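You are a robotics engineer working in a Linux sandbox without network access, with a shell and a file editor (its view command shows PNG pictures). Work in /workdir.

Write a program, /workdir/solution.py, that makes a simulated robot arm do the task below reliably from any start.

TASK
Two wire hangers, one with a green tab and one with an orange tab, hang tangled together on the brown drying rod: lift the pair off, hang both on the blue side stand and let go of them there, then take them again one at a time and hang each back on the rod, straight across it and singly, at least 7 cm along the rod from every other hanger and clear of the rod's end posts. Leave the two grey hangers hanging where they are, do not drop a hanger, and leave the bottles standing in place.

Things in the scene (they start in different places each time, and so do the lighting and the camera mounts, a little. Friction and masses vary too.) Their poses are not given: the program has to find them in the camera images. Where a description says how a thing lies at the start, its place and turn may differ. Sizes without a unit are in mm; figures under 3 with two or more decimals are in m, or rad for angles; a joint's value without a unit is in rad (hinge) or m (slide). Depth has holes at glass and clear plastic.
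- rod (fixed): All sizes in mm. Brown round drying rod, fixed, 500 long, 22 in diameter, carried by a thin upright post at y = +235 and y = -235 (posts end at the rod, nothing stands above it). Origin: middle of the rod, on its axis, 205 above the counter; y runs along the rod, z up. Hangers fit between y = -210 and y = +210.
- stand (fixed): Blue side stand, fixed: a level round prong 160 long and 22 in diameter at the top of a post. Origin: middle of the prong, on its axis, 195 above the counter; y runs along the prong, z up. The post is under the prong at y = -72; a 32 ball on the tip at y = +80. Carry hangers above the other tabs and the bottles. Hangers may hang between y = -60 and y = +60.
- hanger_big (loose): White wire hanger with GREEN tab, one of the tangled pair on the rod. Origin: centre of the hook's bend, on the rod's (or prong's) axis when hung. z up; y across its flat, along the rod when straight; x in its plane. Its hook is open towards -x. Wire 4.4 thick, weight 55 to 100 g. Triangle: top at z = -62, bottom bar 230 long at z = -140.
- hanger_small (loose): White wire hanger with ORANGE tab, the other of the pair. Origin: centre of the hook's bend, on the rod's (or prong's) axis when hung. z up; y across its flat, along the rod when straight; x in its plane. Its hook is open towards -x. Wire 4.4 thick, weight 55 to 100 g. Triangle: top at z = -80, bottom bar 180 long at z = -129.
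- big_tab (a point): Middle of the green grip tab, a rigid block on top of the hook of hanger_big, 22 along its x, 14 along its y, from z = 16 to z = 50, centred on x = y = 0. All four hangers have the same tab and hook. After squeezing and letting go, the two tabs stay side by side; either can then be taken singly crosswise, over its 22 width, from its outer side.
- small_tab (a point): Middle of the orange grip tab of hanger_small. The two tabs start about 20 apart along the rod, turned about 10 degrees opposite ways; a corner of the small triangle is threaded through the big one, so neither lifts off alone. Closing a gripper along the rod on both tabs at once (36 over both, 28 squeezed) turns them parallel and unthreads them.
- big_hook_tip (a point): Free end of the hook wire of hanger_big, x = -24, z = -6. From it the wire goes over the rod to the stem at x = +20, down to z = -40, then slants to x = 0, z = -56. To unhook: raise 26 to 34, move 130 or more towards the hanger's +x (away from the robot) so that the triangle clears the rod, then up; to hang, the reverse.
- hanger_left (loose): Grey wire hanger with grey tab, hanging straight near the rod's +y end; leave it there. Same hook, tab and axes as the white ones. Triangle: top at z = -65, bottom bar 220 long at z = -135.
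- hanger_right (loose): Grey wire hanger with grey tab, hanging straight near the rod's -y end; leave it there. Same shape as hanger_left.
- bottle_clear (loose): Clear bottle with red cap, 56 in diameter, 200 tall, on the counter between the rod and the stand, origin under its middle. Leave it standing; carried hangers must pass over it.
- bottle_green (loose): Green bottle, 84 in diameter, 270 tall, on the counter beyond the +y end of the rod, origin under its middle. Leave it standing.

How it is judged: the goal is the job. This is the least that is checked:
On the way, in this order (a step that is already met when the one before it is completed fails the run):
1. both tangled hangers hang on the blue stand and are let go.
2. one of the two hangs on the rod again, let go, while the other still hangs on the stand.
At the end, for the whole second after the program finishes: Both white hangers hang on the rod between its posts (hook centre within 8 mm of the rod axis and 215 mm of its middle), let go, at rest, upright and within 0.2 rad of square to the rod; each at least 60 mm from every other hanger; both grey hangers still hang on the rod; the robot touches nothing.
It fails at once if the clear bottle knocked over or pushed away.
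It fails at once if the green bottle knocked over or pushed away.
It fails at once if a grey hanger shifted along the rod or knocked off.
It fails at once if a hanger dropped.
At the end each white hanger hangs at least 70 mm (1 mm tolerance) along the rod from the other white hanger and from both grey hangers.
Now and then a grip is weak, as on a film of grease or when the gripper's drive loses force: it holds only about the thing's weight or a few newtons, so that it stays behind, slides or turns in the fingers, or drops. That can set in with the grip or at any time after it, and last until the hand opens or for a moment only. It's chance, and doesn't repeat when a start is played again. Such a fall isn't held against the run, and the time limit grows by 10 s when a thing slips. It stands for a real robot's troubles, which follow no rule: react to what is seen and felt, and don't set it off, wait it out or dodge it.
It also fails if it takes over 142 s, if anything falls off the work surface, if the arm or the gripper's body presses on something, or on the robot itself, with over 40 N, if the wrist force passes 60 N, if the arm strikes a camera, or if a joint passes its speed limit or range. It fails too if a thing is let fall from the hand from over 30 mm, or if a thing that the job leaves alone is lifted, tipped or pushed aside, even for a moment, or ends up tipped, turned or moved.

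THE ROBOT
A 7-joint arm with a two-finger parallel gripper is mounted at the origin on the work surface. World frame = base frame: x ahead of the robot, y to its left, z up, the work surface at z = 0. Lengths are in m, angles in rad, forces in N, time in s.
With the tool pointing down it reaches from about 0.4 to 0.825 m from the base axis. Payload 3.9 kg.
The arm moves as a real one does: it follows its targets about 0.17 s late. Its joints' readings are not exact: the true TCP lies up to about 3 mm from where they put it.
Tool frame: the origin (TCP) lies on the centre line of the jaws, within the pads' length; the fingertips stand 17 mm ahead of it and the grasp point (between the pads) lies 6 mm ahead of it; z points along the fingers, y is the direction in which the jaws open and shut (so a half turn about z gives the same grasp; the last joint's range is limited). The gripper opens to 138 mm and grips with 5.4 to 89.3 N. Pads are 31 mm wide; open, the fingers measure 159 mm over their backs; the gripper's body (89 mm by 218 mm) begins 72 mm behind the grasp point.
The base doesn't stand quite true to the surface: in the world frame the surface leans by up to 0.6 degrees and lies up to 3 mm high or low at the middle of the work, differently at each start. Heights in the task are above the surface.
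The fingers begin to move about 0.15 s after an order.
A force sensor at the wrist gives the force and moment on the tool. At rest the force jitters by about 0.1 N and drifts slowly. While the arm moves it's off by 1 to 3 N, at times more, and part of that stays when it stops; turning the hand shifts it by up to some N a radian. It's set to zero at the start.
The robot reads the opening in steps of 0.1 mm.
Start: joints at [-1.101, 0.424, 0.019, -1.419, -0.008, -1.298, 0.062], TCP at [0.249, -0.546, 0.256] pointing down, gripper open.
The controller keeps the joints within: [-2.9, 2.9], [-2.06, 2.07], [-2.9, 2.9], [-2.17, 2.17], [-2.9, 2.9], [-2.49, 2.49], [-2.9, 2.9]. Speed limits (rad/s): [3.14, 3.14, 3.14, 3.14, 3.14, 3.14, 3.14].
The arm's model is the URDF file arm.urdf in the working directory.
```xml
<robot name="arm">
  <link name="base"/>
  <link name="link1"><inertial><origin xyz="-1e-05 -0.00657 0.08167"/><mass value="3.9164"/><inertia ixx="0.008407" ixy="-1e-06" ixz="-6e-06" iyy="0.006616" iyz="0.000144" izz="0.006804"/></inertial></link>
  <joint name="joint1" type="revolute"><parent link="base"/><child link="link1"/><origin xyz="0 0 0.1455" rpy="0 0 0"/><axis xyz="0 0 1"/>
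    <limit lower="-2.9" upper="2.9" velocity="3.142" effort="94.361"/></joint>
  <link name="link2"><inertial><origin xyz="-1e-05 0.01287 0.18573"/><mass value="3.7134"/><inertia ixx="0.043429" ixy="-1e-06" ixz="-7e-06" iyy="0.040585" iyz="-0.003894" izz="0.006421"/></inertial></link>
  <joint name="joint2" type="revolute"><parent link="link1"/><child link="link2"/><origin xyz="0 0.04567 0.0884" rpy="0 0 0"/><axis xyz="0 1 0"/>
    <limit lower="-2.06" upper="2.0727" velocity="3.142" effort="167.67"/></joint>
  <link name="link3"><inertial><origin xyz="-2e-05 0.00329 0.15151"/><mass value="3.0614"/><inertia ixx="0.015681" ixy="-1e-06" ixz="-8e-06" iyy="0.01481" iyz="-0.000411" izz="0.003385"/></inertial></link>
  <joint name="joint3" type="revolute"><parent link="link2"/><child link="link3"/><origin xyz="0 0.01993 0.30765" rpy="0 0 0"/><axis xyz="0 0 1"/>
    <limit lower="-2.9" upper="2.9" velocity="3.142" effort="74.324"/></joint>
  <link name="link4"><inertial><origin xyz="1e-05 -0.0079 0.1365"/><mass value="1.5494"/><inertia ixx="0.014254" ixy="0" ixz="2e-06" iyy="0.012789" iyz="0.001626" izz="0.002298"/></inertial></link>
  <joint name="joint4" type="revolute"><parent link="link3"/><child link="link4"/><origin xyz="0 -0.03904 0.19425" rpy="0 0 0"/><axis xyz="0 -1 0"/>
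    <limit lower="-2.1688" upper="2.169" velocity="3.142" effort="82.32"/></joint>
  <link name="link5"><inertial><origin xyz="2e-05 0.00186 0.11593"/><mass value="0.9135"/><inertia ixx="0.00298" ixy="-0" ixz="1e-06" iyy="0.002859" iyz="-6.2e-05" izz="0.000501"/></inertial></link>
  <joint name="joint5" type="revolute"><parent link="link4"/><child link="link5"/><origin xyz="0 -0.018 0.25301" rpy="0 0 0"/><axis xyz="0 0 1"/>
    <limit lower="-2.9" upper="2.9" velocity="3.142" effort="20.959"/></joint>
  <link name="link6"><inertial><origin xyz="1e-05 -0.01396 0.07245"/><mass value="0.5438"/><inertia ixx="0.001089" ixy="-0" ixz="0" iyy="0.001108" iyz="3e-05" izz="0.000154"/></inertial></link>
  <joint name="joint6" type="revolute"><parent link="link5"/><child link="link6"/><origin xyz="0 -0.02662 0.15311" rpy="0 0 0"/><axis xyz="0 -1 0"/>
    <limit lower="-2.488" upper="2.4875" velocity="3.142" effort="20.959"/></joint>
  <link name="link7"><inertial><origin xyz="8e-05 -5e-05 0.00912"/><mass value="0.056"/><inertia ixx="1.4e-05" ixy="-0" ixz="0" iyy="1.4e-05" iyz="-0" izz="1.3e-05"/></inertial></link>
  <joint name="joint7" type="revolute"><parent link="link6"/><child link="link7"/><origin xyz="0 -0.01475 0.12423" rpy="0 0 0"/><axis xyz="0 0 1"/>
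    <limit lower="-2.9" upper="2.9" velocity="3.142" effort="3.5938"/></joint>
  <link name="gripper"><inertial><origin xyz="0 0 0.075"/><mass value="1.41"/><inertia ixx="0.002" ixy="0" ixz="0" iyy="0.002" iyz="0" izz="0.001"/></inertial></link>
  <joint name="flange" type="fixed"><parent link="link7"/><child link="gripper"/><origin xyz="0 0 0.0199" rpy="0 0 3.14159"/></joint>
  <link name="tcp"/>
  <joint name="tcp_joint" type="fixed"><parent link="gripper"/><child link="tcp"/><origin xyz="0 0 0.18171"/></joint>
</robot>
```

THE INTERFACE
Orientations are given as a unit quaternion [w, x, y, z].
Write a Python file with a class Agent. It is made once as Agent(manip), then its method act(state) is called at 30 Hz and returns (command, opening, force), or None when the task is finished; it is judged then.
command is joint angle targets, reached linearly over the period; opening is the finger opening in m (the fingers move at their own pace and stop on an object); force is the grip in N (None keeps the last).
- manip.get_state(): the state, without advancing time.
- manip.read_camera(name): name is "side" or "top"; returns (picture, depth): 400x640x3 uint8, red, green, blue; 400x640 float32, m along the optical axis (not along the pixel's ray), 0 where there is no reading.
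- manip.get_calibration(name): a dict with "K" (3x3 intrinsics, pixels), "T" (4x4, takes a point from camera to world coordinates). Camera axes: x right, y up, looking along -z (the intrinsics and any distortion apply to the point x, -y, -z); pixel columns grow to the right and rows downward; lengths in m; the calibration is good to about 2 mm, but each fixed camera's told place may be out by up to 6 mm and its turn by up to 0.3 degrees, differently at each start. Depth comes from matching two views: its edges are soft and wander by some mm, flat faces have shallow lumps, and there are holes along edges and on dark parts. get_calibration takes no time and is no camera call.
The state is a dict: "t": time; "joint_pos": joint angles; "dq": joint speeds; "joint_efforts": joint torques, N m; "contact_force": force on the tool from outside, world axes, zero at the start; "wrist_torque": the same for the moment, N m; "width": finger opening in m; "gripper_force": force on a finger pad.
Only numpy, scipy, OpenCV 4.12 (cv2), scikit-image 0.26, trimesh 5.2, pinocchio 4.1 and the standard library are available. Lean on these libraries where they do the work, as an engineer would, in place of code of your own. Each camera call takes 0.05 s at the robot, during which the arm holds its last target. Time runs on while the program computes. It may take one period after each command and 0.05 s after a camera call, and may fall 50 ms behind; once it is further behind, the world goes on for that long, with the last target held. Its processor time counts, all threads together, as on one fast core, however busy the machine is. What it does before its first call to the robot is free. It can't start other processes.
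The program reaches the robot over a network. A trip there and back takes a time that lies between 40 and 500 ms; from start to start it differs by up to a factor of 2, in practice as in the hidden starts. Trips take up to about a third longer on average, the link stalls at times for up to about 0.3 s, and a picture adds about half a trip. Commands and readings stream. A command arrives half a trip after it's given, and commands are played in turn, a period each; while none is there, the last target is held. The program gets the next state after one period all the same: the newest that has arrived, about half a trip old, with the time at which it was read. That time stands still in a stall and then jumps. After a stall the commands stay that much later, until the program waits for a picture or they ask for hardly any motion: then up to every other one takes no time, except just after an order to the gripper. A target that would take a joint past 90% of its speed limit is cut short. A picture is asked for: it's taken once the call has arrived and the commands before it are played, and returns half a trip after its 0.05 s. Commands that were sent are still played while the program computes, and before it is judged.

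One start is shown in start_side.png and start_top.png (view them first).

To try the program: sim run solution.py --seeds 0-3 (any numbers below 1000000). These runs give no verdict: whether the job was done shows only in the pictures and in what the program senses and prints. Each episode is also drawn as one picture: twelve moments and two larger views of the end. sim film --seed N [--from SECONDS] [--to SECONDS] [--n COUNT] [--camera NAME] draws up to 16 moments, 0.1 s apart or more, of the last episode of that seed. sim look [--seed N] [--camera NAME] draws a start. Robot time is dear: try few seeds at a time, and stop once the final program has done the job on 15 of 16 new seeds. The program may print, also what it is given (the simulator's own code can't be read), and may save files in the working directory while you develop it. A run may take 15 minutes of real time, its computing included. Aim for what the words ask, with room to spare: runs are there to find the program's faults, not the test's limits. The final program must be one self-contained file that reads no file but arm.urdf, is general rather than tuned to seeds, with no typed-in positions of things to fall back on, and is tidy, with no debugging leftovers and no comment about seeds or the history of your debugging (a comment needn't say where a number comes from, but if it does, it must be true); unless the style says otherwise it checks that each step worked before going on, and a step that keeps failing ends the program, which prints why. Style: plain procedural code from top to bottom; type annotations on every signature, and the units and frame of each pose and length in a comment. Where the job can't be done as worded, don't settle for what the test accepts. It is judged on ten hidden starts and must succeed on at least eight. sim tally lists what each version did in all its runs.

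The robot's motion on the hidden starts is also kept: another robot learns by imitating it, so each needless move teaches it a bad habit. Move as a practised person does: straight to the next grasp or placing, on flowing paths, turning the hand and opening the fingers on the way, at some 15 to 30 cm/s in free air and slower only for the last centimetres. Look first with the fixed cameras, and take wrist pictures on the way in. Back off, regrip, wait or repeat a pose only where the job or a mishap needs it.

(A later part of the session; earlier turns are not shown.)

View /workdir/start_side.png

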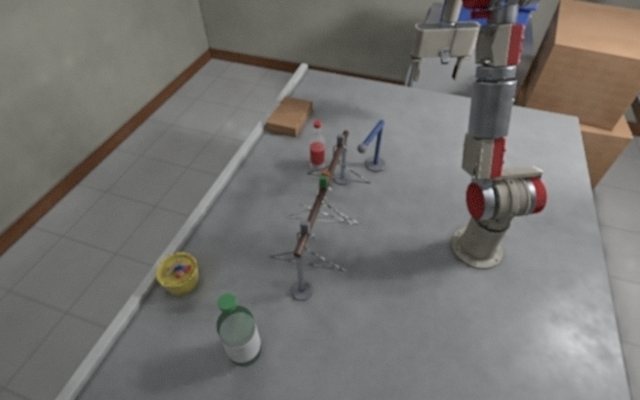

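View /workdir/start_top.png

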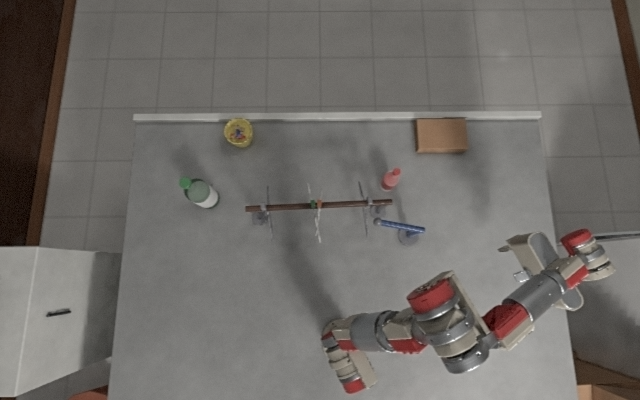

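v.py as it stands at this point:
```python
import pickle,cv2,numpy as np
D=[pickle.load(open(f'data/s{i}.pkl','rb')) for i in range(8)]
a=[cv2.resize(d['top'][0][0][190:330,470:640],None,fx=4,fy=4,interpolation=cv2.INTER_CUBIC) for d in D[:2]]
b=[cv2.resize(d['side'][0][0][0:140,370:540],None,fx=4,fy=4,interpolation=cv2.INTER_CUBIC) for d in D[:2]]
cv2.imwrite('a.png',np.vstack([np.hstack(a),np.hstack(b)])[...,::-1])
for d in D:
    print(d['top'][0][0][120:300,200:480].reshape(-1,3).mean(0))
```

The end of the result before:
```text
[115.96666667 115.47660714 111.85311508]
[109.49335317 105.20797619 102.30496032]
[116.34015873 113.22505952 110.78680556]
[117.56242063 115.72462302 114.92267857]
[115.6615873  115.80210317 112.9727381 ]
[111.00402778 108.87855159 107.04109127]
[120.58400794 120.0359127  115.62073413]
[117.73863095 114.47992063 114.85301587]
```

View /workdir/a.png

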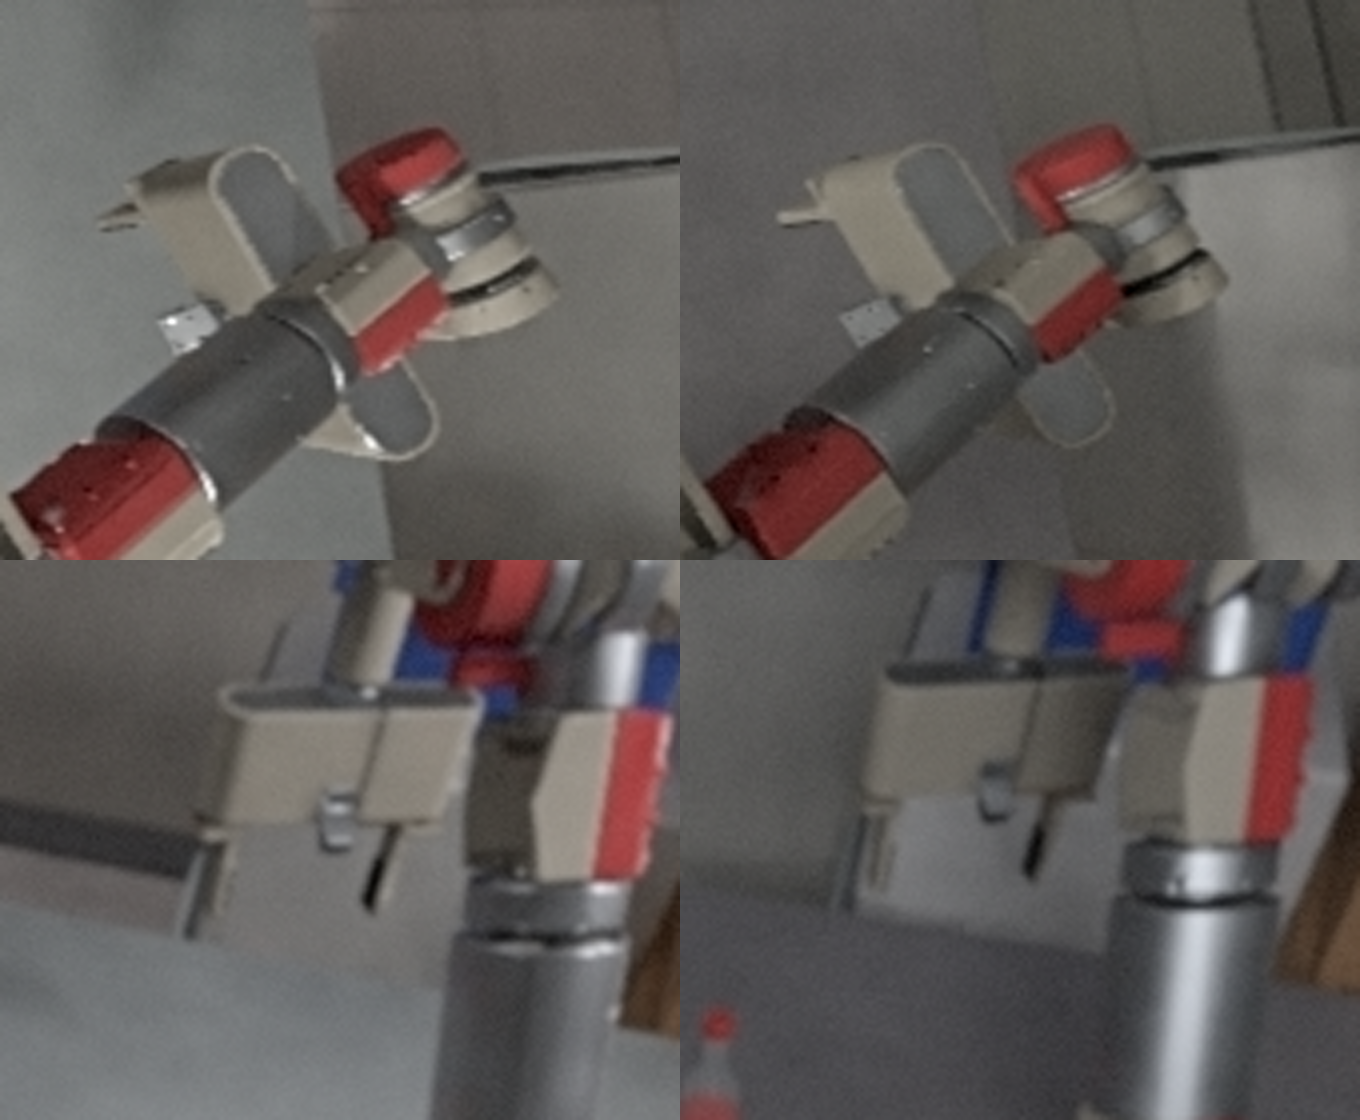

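```bash
cd /workdir; cat > percep.py <<'E'
from collections.abc import Callable, Generator
from dataclasses import dataclass
from typing import Any

import cv2
import numpy as np
import pinocchio as pin
from scipy import ndimage, optimize, special
from scipy.spatial.transform import Rotation
from skimage import measure

ROD_HEIGHT, ROD_HALF, PRONG_HEIGHT, BAR_RADIUS = 0.205, 0.250, 0.195, 0.011

def frame(xyz=(0,0,0), yaw=0.0, pitch=0.0):
    return pin.SE3(pin.rpy.rpyToMatrix(0.0, pitch, yaw), np.array(xyz, float))

def apply(pose, points):
    return np.asarray(points, float) @ pose.rotation.T + pose.translation

@dataclass
class Camera:
    name: str
    K: np.ndarray
    pose: pin.SE3
    rays: np.ndarray
    white: np.ndarray

def open_camera(manip,name):
    cal=manip.get_calibration(name)
    K,T=np.array(cal['K']),np.array(cal['T'])
    v,u=np.mgrid[:400,:640]
    rays=np.stack([(u-K[0,2])/K[0,0],(K[1,2]-v)/K[1,1],-np.ones(u.shape)],-1)@T[:3,:3].T
    return Camera(name,K,pin.SE3(T),rays.astype('f4'),np.ones(3))

def project(cam,pts):
    p=apply(cam.pose.inverse(),pts)
    s=cam.K[0,0]/-p[...,2]
    return np.stack([cam.K[0,2]+p[...,0]*s,cam.K[1,2]-p[...,1]*s],-1),s

def coverage(cam,segs,radius,px):
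    uv,s=project(cam,segs)
    a,d=uv[:,0],uv[:,1]-uv[:,0]
    rel=px[:,None]-a
    t=np.clip((rel*d).sum(-1)/((d*d).sum(-1)+1e-9),0,1)
    dist=np.linalg.norm(rel-t[...,None]*d,axis=-1)
    r=radius*(s[:,0]+t*(s[:,1]-s[:,0]))
    return (special.ndtr((r-dist)/0.8)-special.ndtr((-r-dist)/0.8)).max(1)

def pixels_near(cam,segs,margin):
    m=np.zeros((400,640),np.uint8)
    cv2.polylines(m,list(np.round(project(cam,segs)[0]).astype(np.int32)),False,1,2*margin)
    return m>0

def fit_shape(cam,ev,shape,guess,radius,usable=True):
    v,u=np.nonzero(pixels_near(cam,shape(guess),8)&usable)
    px=np.c_[u,v].astype(float);seen=ev[v,u]
    def res(p):
        c=coverage(cam,shape(p),radius,px)
        A=np.c_[c,np.ones(len(c))]
        return A@np.linalg.lstsq(A,seen,rcond=None)[0]-seen
    return optimize.least_squares(res,guess,x_scale=0.003,diff_step=None,xtol=1e-4,max_nfev=15).x

def counter_plane(pts):
    q=pts[::4,::4].reshape(-1,3)
    q=q[(abs(q[:,2])<.03)&(q[:,0]>.2)&(q[:,0]<.8)&(abs(q[:,1])<.6)]
    A=np.c_[q[:,0]-.5,q[:,1],np.ones(len(q))];k=np.ones(len(q),bool)
    for _ in range(3):
        c=np.linalg.lstsq(A[k],q[k,2],rcond=None)[0];r=q[:,2]-A@c;k=abs(r)<2.5*r[k].std()
    return c
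def level(c,p): return c[0]*(p[...,0]-.5)+c[1]*p[...,1]+c[2]
def bar_frame(c,p,h):
    n=np.array([-c[0],-c[1],1.]);n/=np.linalg.norm(n)
    R=pin.Quaternion.FromTwoVectors(np.array([0,0,1.]),n).matrix()@pin.rpy.rpyToMatrix(0,0,p[2])
    return pin.SE3(R,np.array([p[0],p[1],level(c,p)+h]))
def line_guess(xy,length):
    model,inl=measure.ransac(xy,measure.LineModelND,2,0.012,max_trials=40,rng=0)
    o,d=model.origin,model.direction*np.sign(model.direction[1])
    s=np.sort((xy[inl]-o)@d)
    n=np.searchsorted(s,s+length)-np.arange(len(s));i=n.argmax()
    mid=o+d*(s[i]+s[i+n[i]-1])/2
    return np.array([*mid,np.arctan2(-d[0],d[1])])
E
cat > p2.py <<'E'
from percep import *
import pickle,time
np.set_printoptions(precision=4,suppress=True,linewidth=160)
class M:
    def __init__(s,d): s.d=d
    def get_calibration(s,n): return s.d[n+'_cal']
ims=[]
for i in range(8):
  d=pickle.load(open(f'data/s{i}.pkl','rb'))
  for n in ('top','side'):
    t0=time.time()
    cam=open_camera(M(d),n);im,dep=d[n][0]
    P=cam.pose.translation+cam.rays*dep[...,None];c=counter_plane(P);H=P[...,2]-level(c,P)
    work=(P[...,0]>.25)&(P[...,0]<.85)&(abs(P[...,1])<.7)
    f=im/np.median(im[work&(abs(H)<.01)],0);g=f/(f.sum(-1,keepdims=True)+.2)
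    red=g[...,0]-(g[...,1]+g[...,2])/2; blue=g[...,2]-(g[...,1]+g[...,0])/2; green=g[...,1]-(g[...,2]+g[...,0])/2
    band=work&(H>.18)&(H<.225)
    m=band&(red>.035)&(red<.2)
    p=line_guess(P[m][:,:2],.5)
    tabs=ndimage.binary_dilation(work&(H>.228)&(H<.27),iterations=2)
    sh=lambda p:apply(bar_frame(c,p,.205),[[[0,-.241,0],[0,.241,0]]])
    p2=fit_shape(cam,np.clip(red,-1,np.median(red[m])),sh,p,.011,~tabs)
    m2=band&(blue>.06)
    q=line_guess(P[m2][:,:2],.16)
    sh2=lambda p:apply(bar_frame(c,p,.195),[[[0,-.071,0],[0,.056,0]],[[0,-.072,0],[0,-.072,-.18]]])
    q2=fit_shape(cam,np.clip(blue,-1,np.median(blue[m2])),sh2,q,.011)
    rod=bar_frame(c,p2,.205);L=apply(rod.inverse(),P)
    k=(abs(L[...,0])<.025)&(abs(L[...,1])<.25)&(L[...,2]>.022)&(L[...,2]<.06)
    s=L[...,1][k]
    print(i,n,p2,p2-p,q2,q2-q,np.median(red[m]).round(3),np.median(blue[m2]).round(3),'grey',np.median(s[s>.12]).round(3),(s>.12).sum(),np.median(s[s<-.12]).round(3),(s<-.12).sum(),round(time.time()-t0,2))
    if i in(1,6,7):
        e=np.clip(np.dstack([blue,green,red])*1200,0,255).astype('u1')
        ims.append(cv2.resize(e[130:290,180:500] if n=='top' else e[90:250,180:500],None,fx=2.8,fy=2.8,interpolation=cv2.INTER_NEAREST))
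cv2.imwrite('a.png',np.vstack([np.hstack(ims[i:i+2]) for i in (0,2,4)]))
E
OMP_NUM_THREADS=1 python p2.py
python - <<'E'
import pinocchio as pin,numpy as np
m=pin.buildModelFromUrdf('/workdir/arm.urdf');d=m.createData()
pin.framesForwardKinematics(m,d,np.array([-1.101, 0.424, 0.019, -1.419, -0.008, -1.298, 0.062]));print(d.oMf[m.getFrameId('tcp')])
E
```

View /workdir/a.png

```text
0 top [ 0.4993  0.0976 -0.1186] [ 0.0008 -0.0007 -0.0036] [ 0.5864 -0.3843 -0.1259] [0.0034 0.0079 0.004 ] 0.089 0.122 grey 0.178 33 -0.176 21 0.7
0 side [ 0.4939  0.0953 -0.1092] [ 0.0035 -0.0026  0.0034] [ 0.5814 -0.3933 -0.0989] [0.0052 0.0006 0.0422] 0.09 0.159 grey 0.185 57 -0.172 48 0.23
1 top [0.4532 0.0806 0.1087] [ 0.0011 -0.0011  0.0003] [ 0.5346 -0.2552 -0.0085] [-0.0001  0.004   0.0241] 0.065 0.127 grey 0.194 22 -0.155 23 0.21
1 side [0.456  0.0742 0.1039] [ 0.0013  0.0006 -0.0012] [ 0.5389 -0.2795  0.0265] [ 0.0053 -0.0002  0.0281] 0.079 0.169 grey 0.195 63 -0.157 56 0.13
2 top [ 0.5461  0.1227 -0.0983] [0.0016 0.0001 0.0093] [ 0.5121 -0.3315  0.0677] [0.0031 0.005  0.0103] 0.066 0.121 grey 0.152 19 -0.149 20 0.14
2 side [ 0.5506  0.124  -0.0934] [ 0.0039 -0.0038  0.0063] [ 0.5173 -0.3413  0.0817] [0.0047 0.0006 0.0133] 0.079 0.141 grey 0.156 55 -0.143 44 0.13
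3 top [0.4967 0.0629 0.0197] [ 0.001  -0.0009 -0.0111] [ 0.4417 -0.2378  0.1931] [-0.003   0.0064  0.026 ] 0.072 0.128 grey 0.179 44 -0.162 27 0.1
3 side [0.4958 0.0658 0.0181] [ 0.0034 -0.0046  0.0015] [ 0.4415 -0.2388  0.1752] [ 0.0033 -0.0025 -0.0216] 0.09 0.135 grey 0.188 56 -0.162 36 0.13
4 top [ 0.48    0.0835 -0.1047] [ 0.0016  0.0017 -0.0024] [ 0.521  -0.3638 -0.0481] [ 0.0013  0.0052 -0.0071] 0.069 0.123 grey 0.154 24 -0.171 20 0.21
4 side [ 0.4835  0.0807 -0.0948] [ 0.0032 -0.005   0.0015] [ 0.5281 -0.3708 -0.026 ] [ 0.0033 -0.0016  0.0278] 0.076 0.129 grey 0.163 61 -0.166 50 0.14
5 top [ 0.5512  0.104  -0.0564] [0.0016 0.0001 0.0065] [ 0.5297 -0.28    0.149 ] [-0.0003  0.0051  0.0287] 0.081 0.132 grey 0.144 34 -0.151 16 0.13
5 side [ 0.5531  0.1028 -0.0499] [ 0.0041 -0.0024 -0.0015] [ 0.5347 -0.2885  0.1611] [ 0.004  -0.009   0.0021] 0.095 0.147 grey 0.152 56 -0.152 43 0.17
6 top [ 0.5612  0.1066 -0.0286] [ 0.0008 -0.0015 -0.0025] [ 0.5235 -0.3861  0.1369] [-0.0003  0.0109  0.0331] 0.055 0.078 grey 0.169 23 -0.166 17 0.17
6 side [ 0.5674  0.1034 -0.0337] [ 0.0038 -0.0055 -0.0036] [ 0.5274 -0.4008  0.1073] [ 0.0048  0.0097 -0.0358] 0.061 0.103 grey 0.173 66 -0.168 52 0.15
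7 top [ 0.4716  0.256  -0.0625] [ 0.0013 -0.0003  0.0047] [ 0.5057 -0.4037  0.0387] [0.0017 0.0042 0.059 ] 0.094 0.121 grey 0.171 28 -0.169 20 0.19
7 side [ 0.4733  0.259  -0.0627] [ 0.0027 -0.0003 -0.0012] [ 0.509  -0.4072  0.0416] [ 0.0036  0.0017 -0.0232] 0.093 0.119 grey 0.174 86 -0.164 61 0.13
  R =
    0.414385    -0.910102  0.000412138
   -0.910101    -0.414385 -0.000538322
 0.000660711 -0.000152015           -1
  p =  0.249038 -0.546012  0.255909
```

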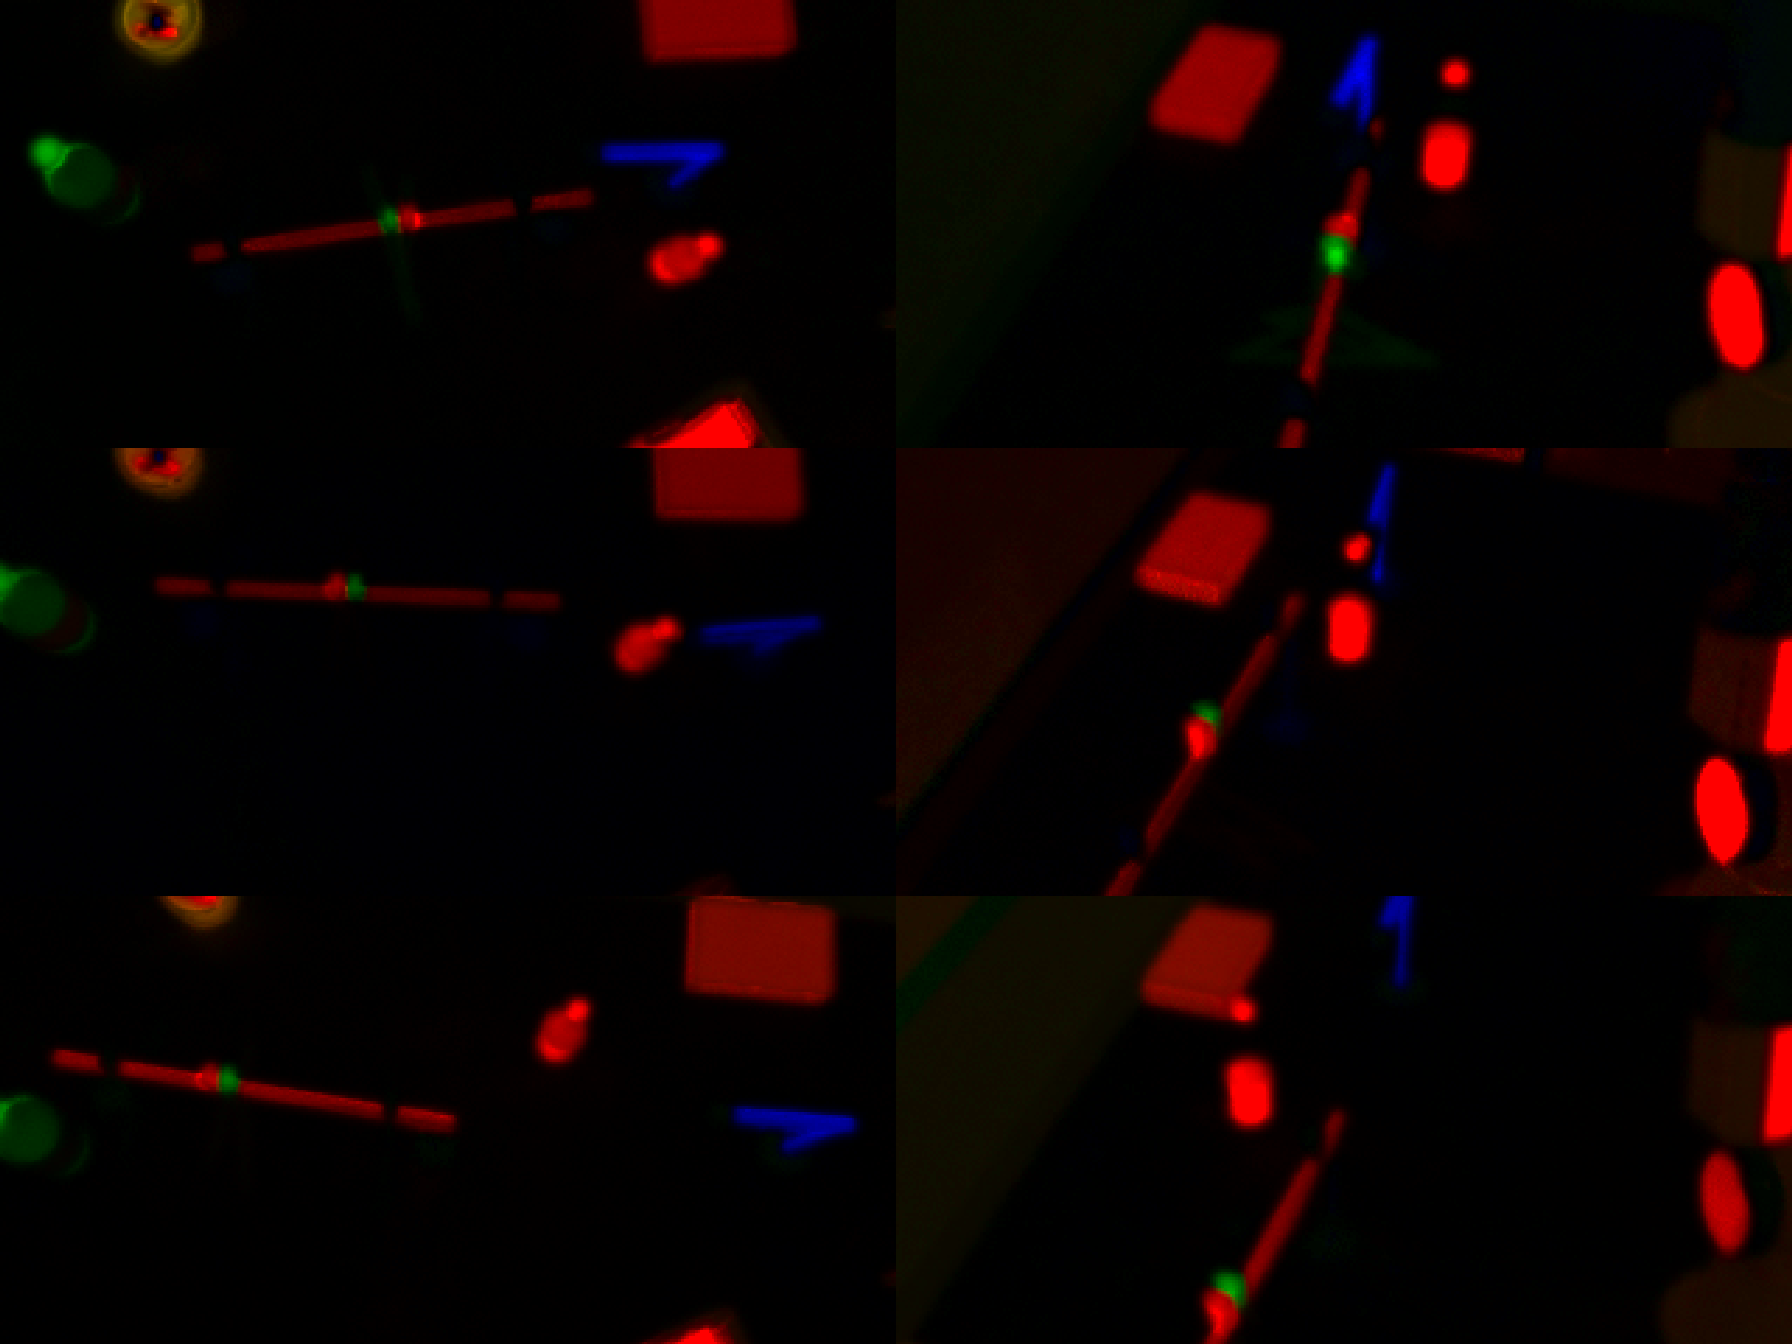

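```bash
cd /workdir; cat percep.py > v1.py; cat >> v1.py <<'E'
import pickle
np.set_printoptions(precision=4,suppress=True,linewidth=160)
MODEL=pin.buildModelFromUrdf('arm.urdf');DATA=MODEL.createData();TCP=MODEL.getFrameId('tcp')
def fk(q):
    pin.framesForwardKinematics(MODEL,DATA,np.array(q,float));return DATA.oMf[TCP].copy()
def ik(goal,q):
    q=q.copy()
    for _ in range(3):
        e=pin.log6(fk(q).actInv(goal)).vector
        J=pin.computeFrameJacobian(MODEL,DATA,q,TCP)
        Ji=J.T@np.linalg.inv(J@J.T+1e-5*np.eye(6))
        n=np.zeros(7);n[2]=-0.02*q[2]
        q+=Ji@e+n-Ji@(J@n)
    return q
def scene(manip,LOG):
    out={}
    for n in ('top','side'):
        cam=open_camera(manip,n);im,dep=manip.read_camera(n);LOG['pics'].append(('start',n,im,dep,None));LOG[n+'_cal']=manip.get_calibration(n)
        P=cam.pose.translation+cam.rays*dep[...,None];c=counter_plane(P);H=P[...,2]-level(c,P)
        work=(P[...,0]>.25)&(P[...,0]<.85)&(abs(P[...,1])<.7)
        f=im/np.median(im[work&(abs(H)<.01)],0);g=f/(f.sum(-1,keepdims=True)+.2)
        red=g[...,0]-(g[...,1]+g[...,2])/2; blue=g[...,2]-(g[...,1]+g[...,0])/2; green=g[...,1]-(g[...,2]+g[...,0])/2
        band=work&(H>.18)&(H<.225)
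        m=band&(red>.035)&(red<.2)
        p=line_guess(P[m][:,:2],.5)
        tabs=ndimage.binary_dilation(work&(H>.228)&(H<.27),iterations=2)
        p=fit_shape(cam,np.clip(red,-1,np.median(red[m])),lambda p:apply(bar_frame(c,p,.205),[[[0,-.241,0],[0,.241,0]]]),p,.011,~tabs)
        rod=bar_frame(c,p,.205);L=apply(rod.inverse(),P)
        k=(abs(L[...,0])<.025)&(abs(L[...,1])<.25)&(L[...,2]>.022)&(L[...,2]<.06)
        s=L[...,1][k]
        out[n]=dict(c=c,rod=p,grey=(np.median(s[s<-.12]),np.median(s[s>.12])),pair=np.mean(s[abs(s)<.11]))
        if n=='top':
            m2=band&(blue>.05)
            out['stand']=fit_shape(cam,np.clip(blue,-1,np.median(blue[m2])),lambda p:apply(bar_frame(c,p,.195),[[[0,-.071,0],[0,.056,0]],[[0,-.072,0],[0,-.072,-.18]]]),line_guess(P[m2][:,:2],.16),.011)
    c=(out['top']['c']+out['side']['c'])/2*[.9,.9,.4]
    d=(out['side']['rod']-out['top']['rod'])/2*[1,1,0]
    print(out)
    return bar_frame(c,out['top']['rod']+d,.205),bar_frame(c,out['stand']+d,.195),out['top']['grey'],out['top']['pair']
DOWN=pin.SE3(np.diag([1.,-1,-1]),np.array([0,0,.006]))
PAIR=frame((0,0,.036),pitch=-.35)*DOWN
def cross(side): return frame((0,side*.0125,.035),yaw=np.pi/2)*DOWN
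def traj(start,way):
    poses=[start]+[w[0] for w in way]
    X=np.array([np.r_[p.translation,pin.log3(p.rotation@start.rotation.T)] for p in poses])
    d=np.diff(X,axis=0)
    T=np.r_[0,np.cumsum(np.maximum(np.linalg.norm(d[:,:3],axis=1)/[w[1] for w in way],np.linalg.norm(d[:,3:],axis=1)/1.4))]
    t=np.arange(-7,T[-1]*30+8)/30
    Y=np.stack([np.interp(t,T,x) for x in X.T],1)
    Y=ndimage.convolve1d(Y,np.hanning(15)/np.hanning(15).sum(),axis=0,mode='nearest')
    return [pin.SE3(pin.exp3(y[3:])@start.rotation,y[:3]) for y in Y]
class Agent:
    def __init__(s,m):
        s.m=m;s.LOG=dict(pics=[],log=[]);s.g=s.job();s.tag=''
    def act(s,st):
        s.st=st
        r=next(s.g,None)
        if r is None:
            pickle.dump(s.LOG,open('data/r_%d.pkl'%int(s.LOG['top_cal']['T'][0][3]*1e7),'wb'));return None
        s.LOG['log'].append((s.tag,st,s.q.copy(),s.open))
        return s.q,s.open,s.force
    def move(s,way):
        for p in traj(s.pose,way):
            s.pose=p;s.q=ik(p,s.q);yield 1
    def wait(s,t):
        for _ in range(int(t*30)): yield 1
    def snap(s,tag):
        yield from s.wait(.3)
        for n in('side','top'):
            im,dep=s.m.read_camera(n);st=s.m.get_state();s.LOG['pics'].append((tag,n,im,dep,st))
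        print(tag,round(st['t'],2),'err',(fk(st['joint_pos']).translation-s.pose.translation)*1e3,'F',st['contact_force'],'w',round(st['width'],4),round(st['gripper_force'],1))
    def job(s):
        rod,stand,grey,pair=scene(s.m,s.LOG);s.LOG['rod']=rod.homogeneous;s.LOG['stand']=stand.homogeneous
        s.q=np.array(s.st['joint_pos']);s.pose=fk(s.q);s.open=.07;s.force=25
        def hook(bar,y,grip,lean,dy=0):
            pts=[(0,0,0,0,.06),(0,.028,0,.3,.07),(.035,.038,.1,1,.12),(.07,.062,.4,1,.2),(.147,.125,1,1,.27)]
            H=[bar*frame((0,y+dy*k,0),pitch=-lean*l)*frame((x,0,z)) for x,z,l,k,v in pts]
            top=H[-1].copy();top.translation[2]=rod.translation[2]+.07+.14*np.cos(lean)+.115*np.sin(lean)
            return [h*grip for h in H+[top]]
        def carry(a,b,tag):
            s.tag='carry'
            yield from s.move(list(zip(a[1:]+b[:2:-1],[.07,.12,.2,.27,.27,.28,.27,.2])))
            yield from s.snap(tag+' prehang')
            s.tag='hang'
            yield from s.move([(b[2],.12),(b[1],.08),(frame((0,0,.001))*b[0],.05)])
            yield from s.snap(tag+' hung')
            s.open=.07;s.tag='open'
            yield from s.wait(.7)
        def close(tag):
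            yield from s.snap(tag+' pre')
            s.open=0;s.tag='close'
            yield from s.wait(1.2)
            yield from s.snap(tag+' grip')
        a=hook(rod,pair,PAIR,0.1);y0=-.015
        s.tag='approach'
        yield from s.move([(frame((0,0,.09))*s.pose,.28),(frame((0,0,.09))*a[0],.3),(frame((0,0,.03))*a[0],.2),(a[0],.08)])
        yield from close('pair')
        yield from carry(a,hook(stand,y0,PAIR,0.1),'pair')
        for i,side in enumerate((1,-1)):
            g=cross(1 if i==0 else 0);a=hook(stand,y0+side*.007,g,.35,.015 if i==0 else 0)
            s.tag='approach'
            if i==0: yield from s.move([(frame((0,0,.01))*a[0],.1),(a[0],.08)])
            else: yield from s.move([(frame((0,0,.08))*s.pose,.2),(frame((0,0,.09))*a[0],.3),(frame((0,0,.03))*a[0],.2),(a[0],.08)])
            yield from close('single%d'%i)
            yield from carry(a,hook(rod,grey[1]+(grey[0]-grey[1])*(i+1)/3,g,.35),'single%d'%i)
        yield from s.move([(frame((0,0,.1))*s.pose,.2)])
        yield from s.snap('end')
E
sim run v1.py --seeds 0; ls pics data
```

```text
seed 0: ran (53.88 s, 0.17 s of it while the program computed)
  peaks (forces smoothed over 0.04 s; joint_speed as a share of its limit): {'wrist_N': 5.0, 'joint_speed': 0.36}
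  printed:
    {'top': {'c': array([-0.0005,  0.0073,  0.0052]), 'rod': array([ 0.4992,  0.0975, -0.1181]), 'grey': (np.float64(-0.17282141638588694), np.float64(0.17555630545407128)), 'pair': np.float64(0.039736368251826505)}, 'stand': array([ 0.5864, -0.3843, -0.1263]), 'side': {'c': array([-0.0044,  0.0086, -0.0036]), 'rod': array([ 0.4938,  0.0953, -0.1096]), 'grey': (np.float64(-0.17251156625492586), np.float64(0.18475398019691427)), 'pair': np.float64(0.04562115671944887)}}
    pair pre 6.01 err [ 0.0098 -0.0581  0.0023] F [-3.5455 -1.1552 -1.0787] w 0.07 0.0
    pair grip 8.36 err [ 0.5165 -0.2147  0.1556] F [-2.6804 -1.3011 -1.5624] w 0.0279 25.0
    pair prehang 14.46 err [0.8898 1.4334 0.0938] F [-3.5508 -1.6053 -3.0373] w 0.0279 25.0
    pair hung 17.52 err [ 0.8204 -0.0659  0.5572] F [-1.822  -1.3165  0.1752] w 0.0279 25.0
    single0 pre 21.31 err [0.9744 1.5352 0.0015] F [-3.7649 -6.9033 -0.1899] w 0.07 0.0
    single0 grip 23.71 err [-0.7863 -0.4569  0.0318] F [-4.623  -6.4241  0.2578] w 0.0218 25.0
    single0 prehang 29.82 err [0.0216 0.0243 0.0288] F [-3.443  -6.7433 -1.2496] w 0.0218 25.0
    single0 hung 32.86 err [ 0.0051  0.0017 -0.0058] F [-3.5797 -6.8947 -0.7833] w 0.0218 25.0
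    single1 pre 38.28 err [0.6367 0.9218 0.216 ] F [-3.2776 -6.4967 -0.2299] w 0.07 0.0
    single1 grip 40.76 err [-0.7467  0.2782 -0.3467] F [-3.5978 -6.794  -0.0331] w 0.0219 24.9
    single1 prehang 46.46 err [ 0.0456 -0.3367  0.0276] F [-3.4162 -6.8042 -1.1015] w 0.0219 24.9
    single1 hung 49.4 err [ 0.005  -0.0034 -0.0032] F [-3.5147 -6.8495 -0.6213] w 0.0219 24.9
    end 52.4 err [-0.0133 -0.0225 -0.0279] F [-3.582  -7.062  -0.3036] w 0.07 0.0
seed 0 drawn, picture: /workdir/pics/film_9_0.png
1 run
data:
r_2589015.pkl
s0.pkl
s1.pkl
s2.pkl
s3.pkl
s4.pkl
s5.pkl
s6.pkl
s7.pkl

pics:
film_9_0.png
look_1.png
```

View /workdir/pics/film_9_0.png

```bash
cd /workdir; python -c "import matplotlib" ; cat > v.py <<'E'
import pickle,cv2,numpy as np,sys
L=pickle.load(open(sys.argv[1],'rb'))
for n,f,sl in(('side','a.png',np.s_[20:260,230:420]),('top','b.png',np.s_[100:270,230:500])):
    a=[]
    for t,c,im,dep,st in L['pics']:
        if c==n and t!='start':
            x=cv2.resize(im[sl],None,fx=2.4 if n=='side' else 2,fy=2.4 if n=='side' else 2,interpolation=cv2.INTER_CUBIC)[...,::-1].copy();cv2.putText(x,t,(5,20),0,.6,(0,255,255));a.append(x)
    k=4 if n=='side' else 3
    a=a[:12]
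    cv2.imwrite(f,np.vstack([np.hstack(a[i:i+k]) for i in range(0,12,k)]))
E
python v.py data/r_2589015.pkl
```

View /workdir/a.png

View /workdir/b.png

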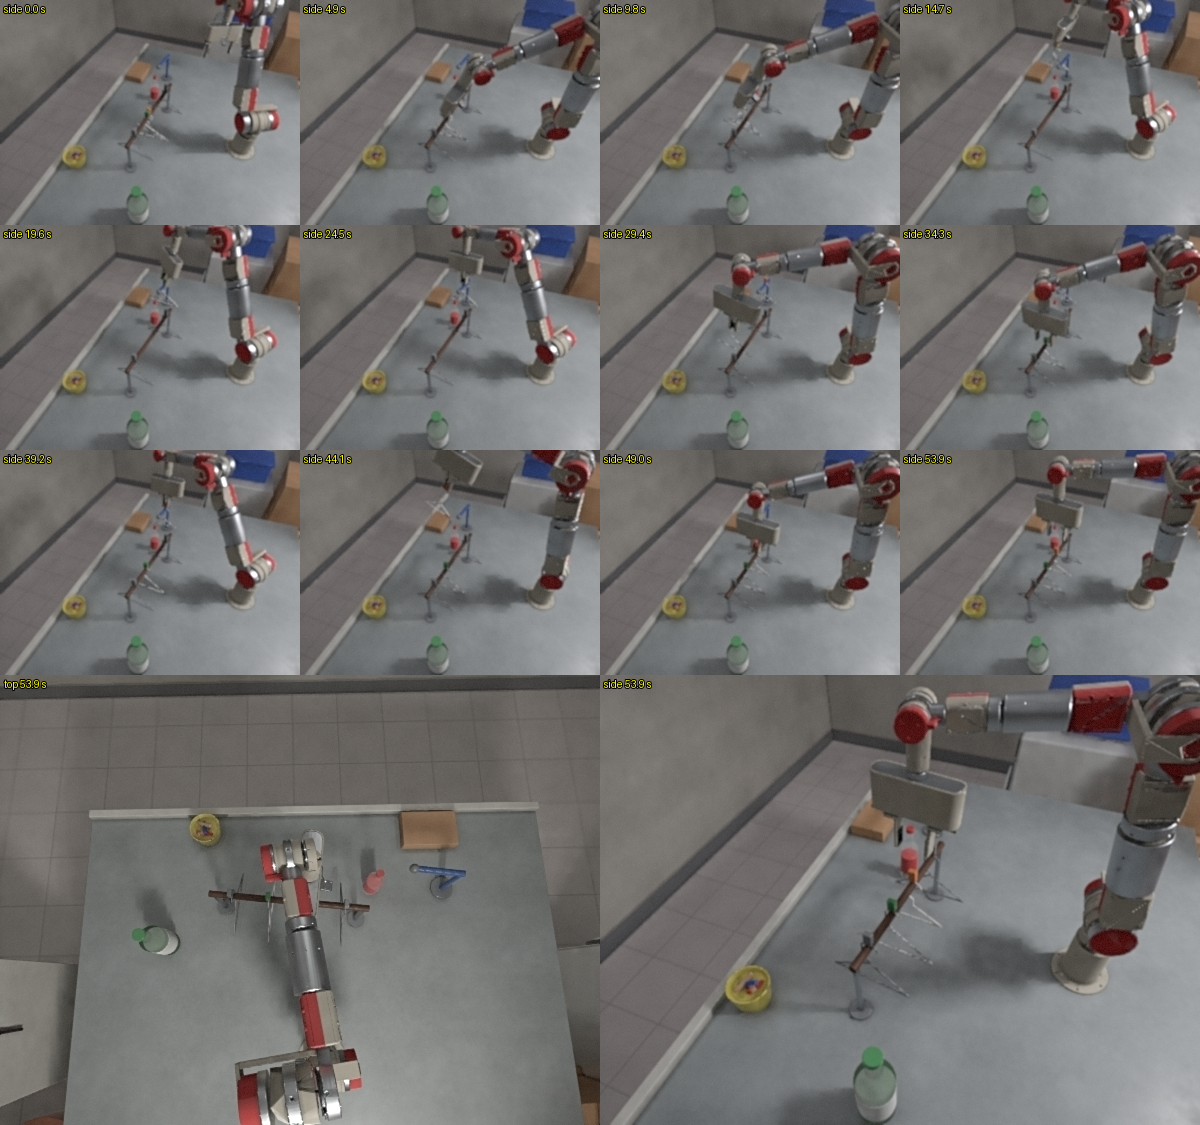

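```text
Traceback (most recent call last):
  File "<string>", line 1, in <module>
    import matplotlib
ModuleNotFoundError: No module named 'matplotlib'
```

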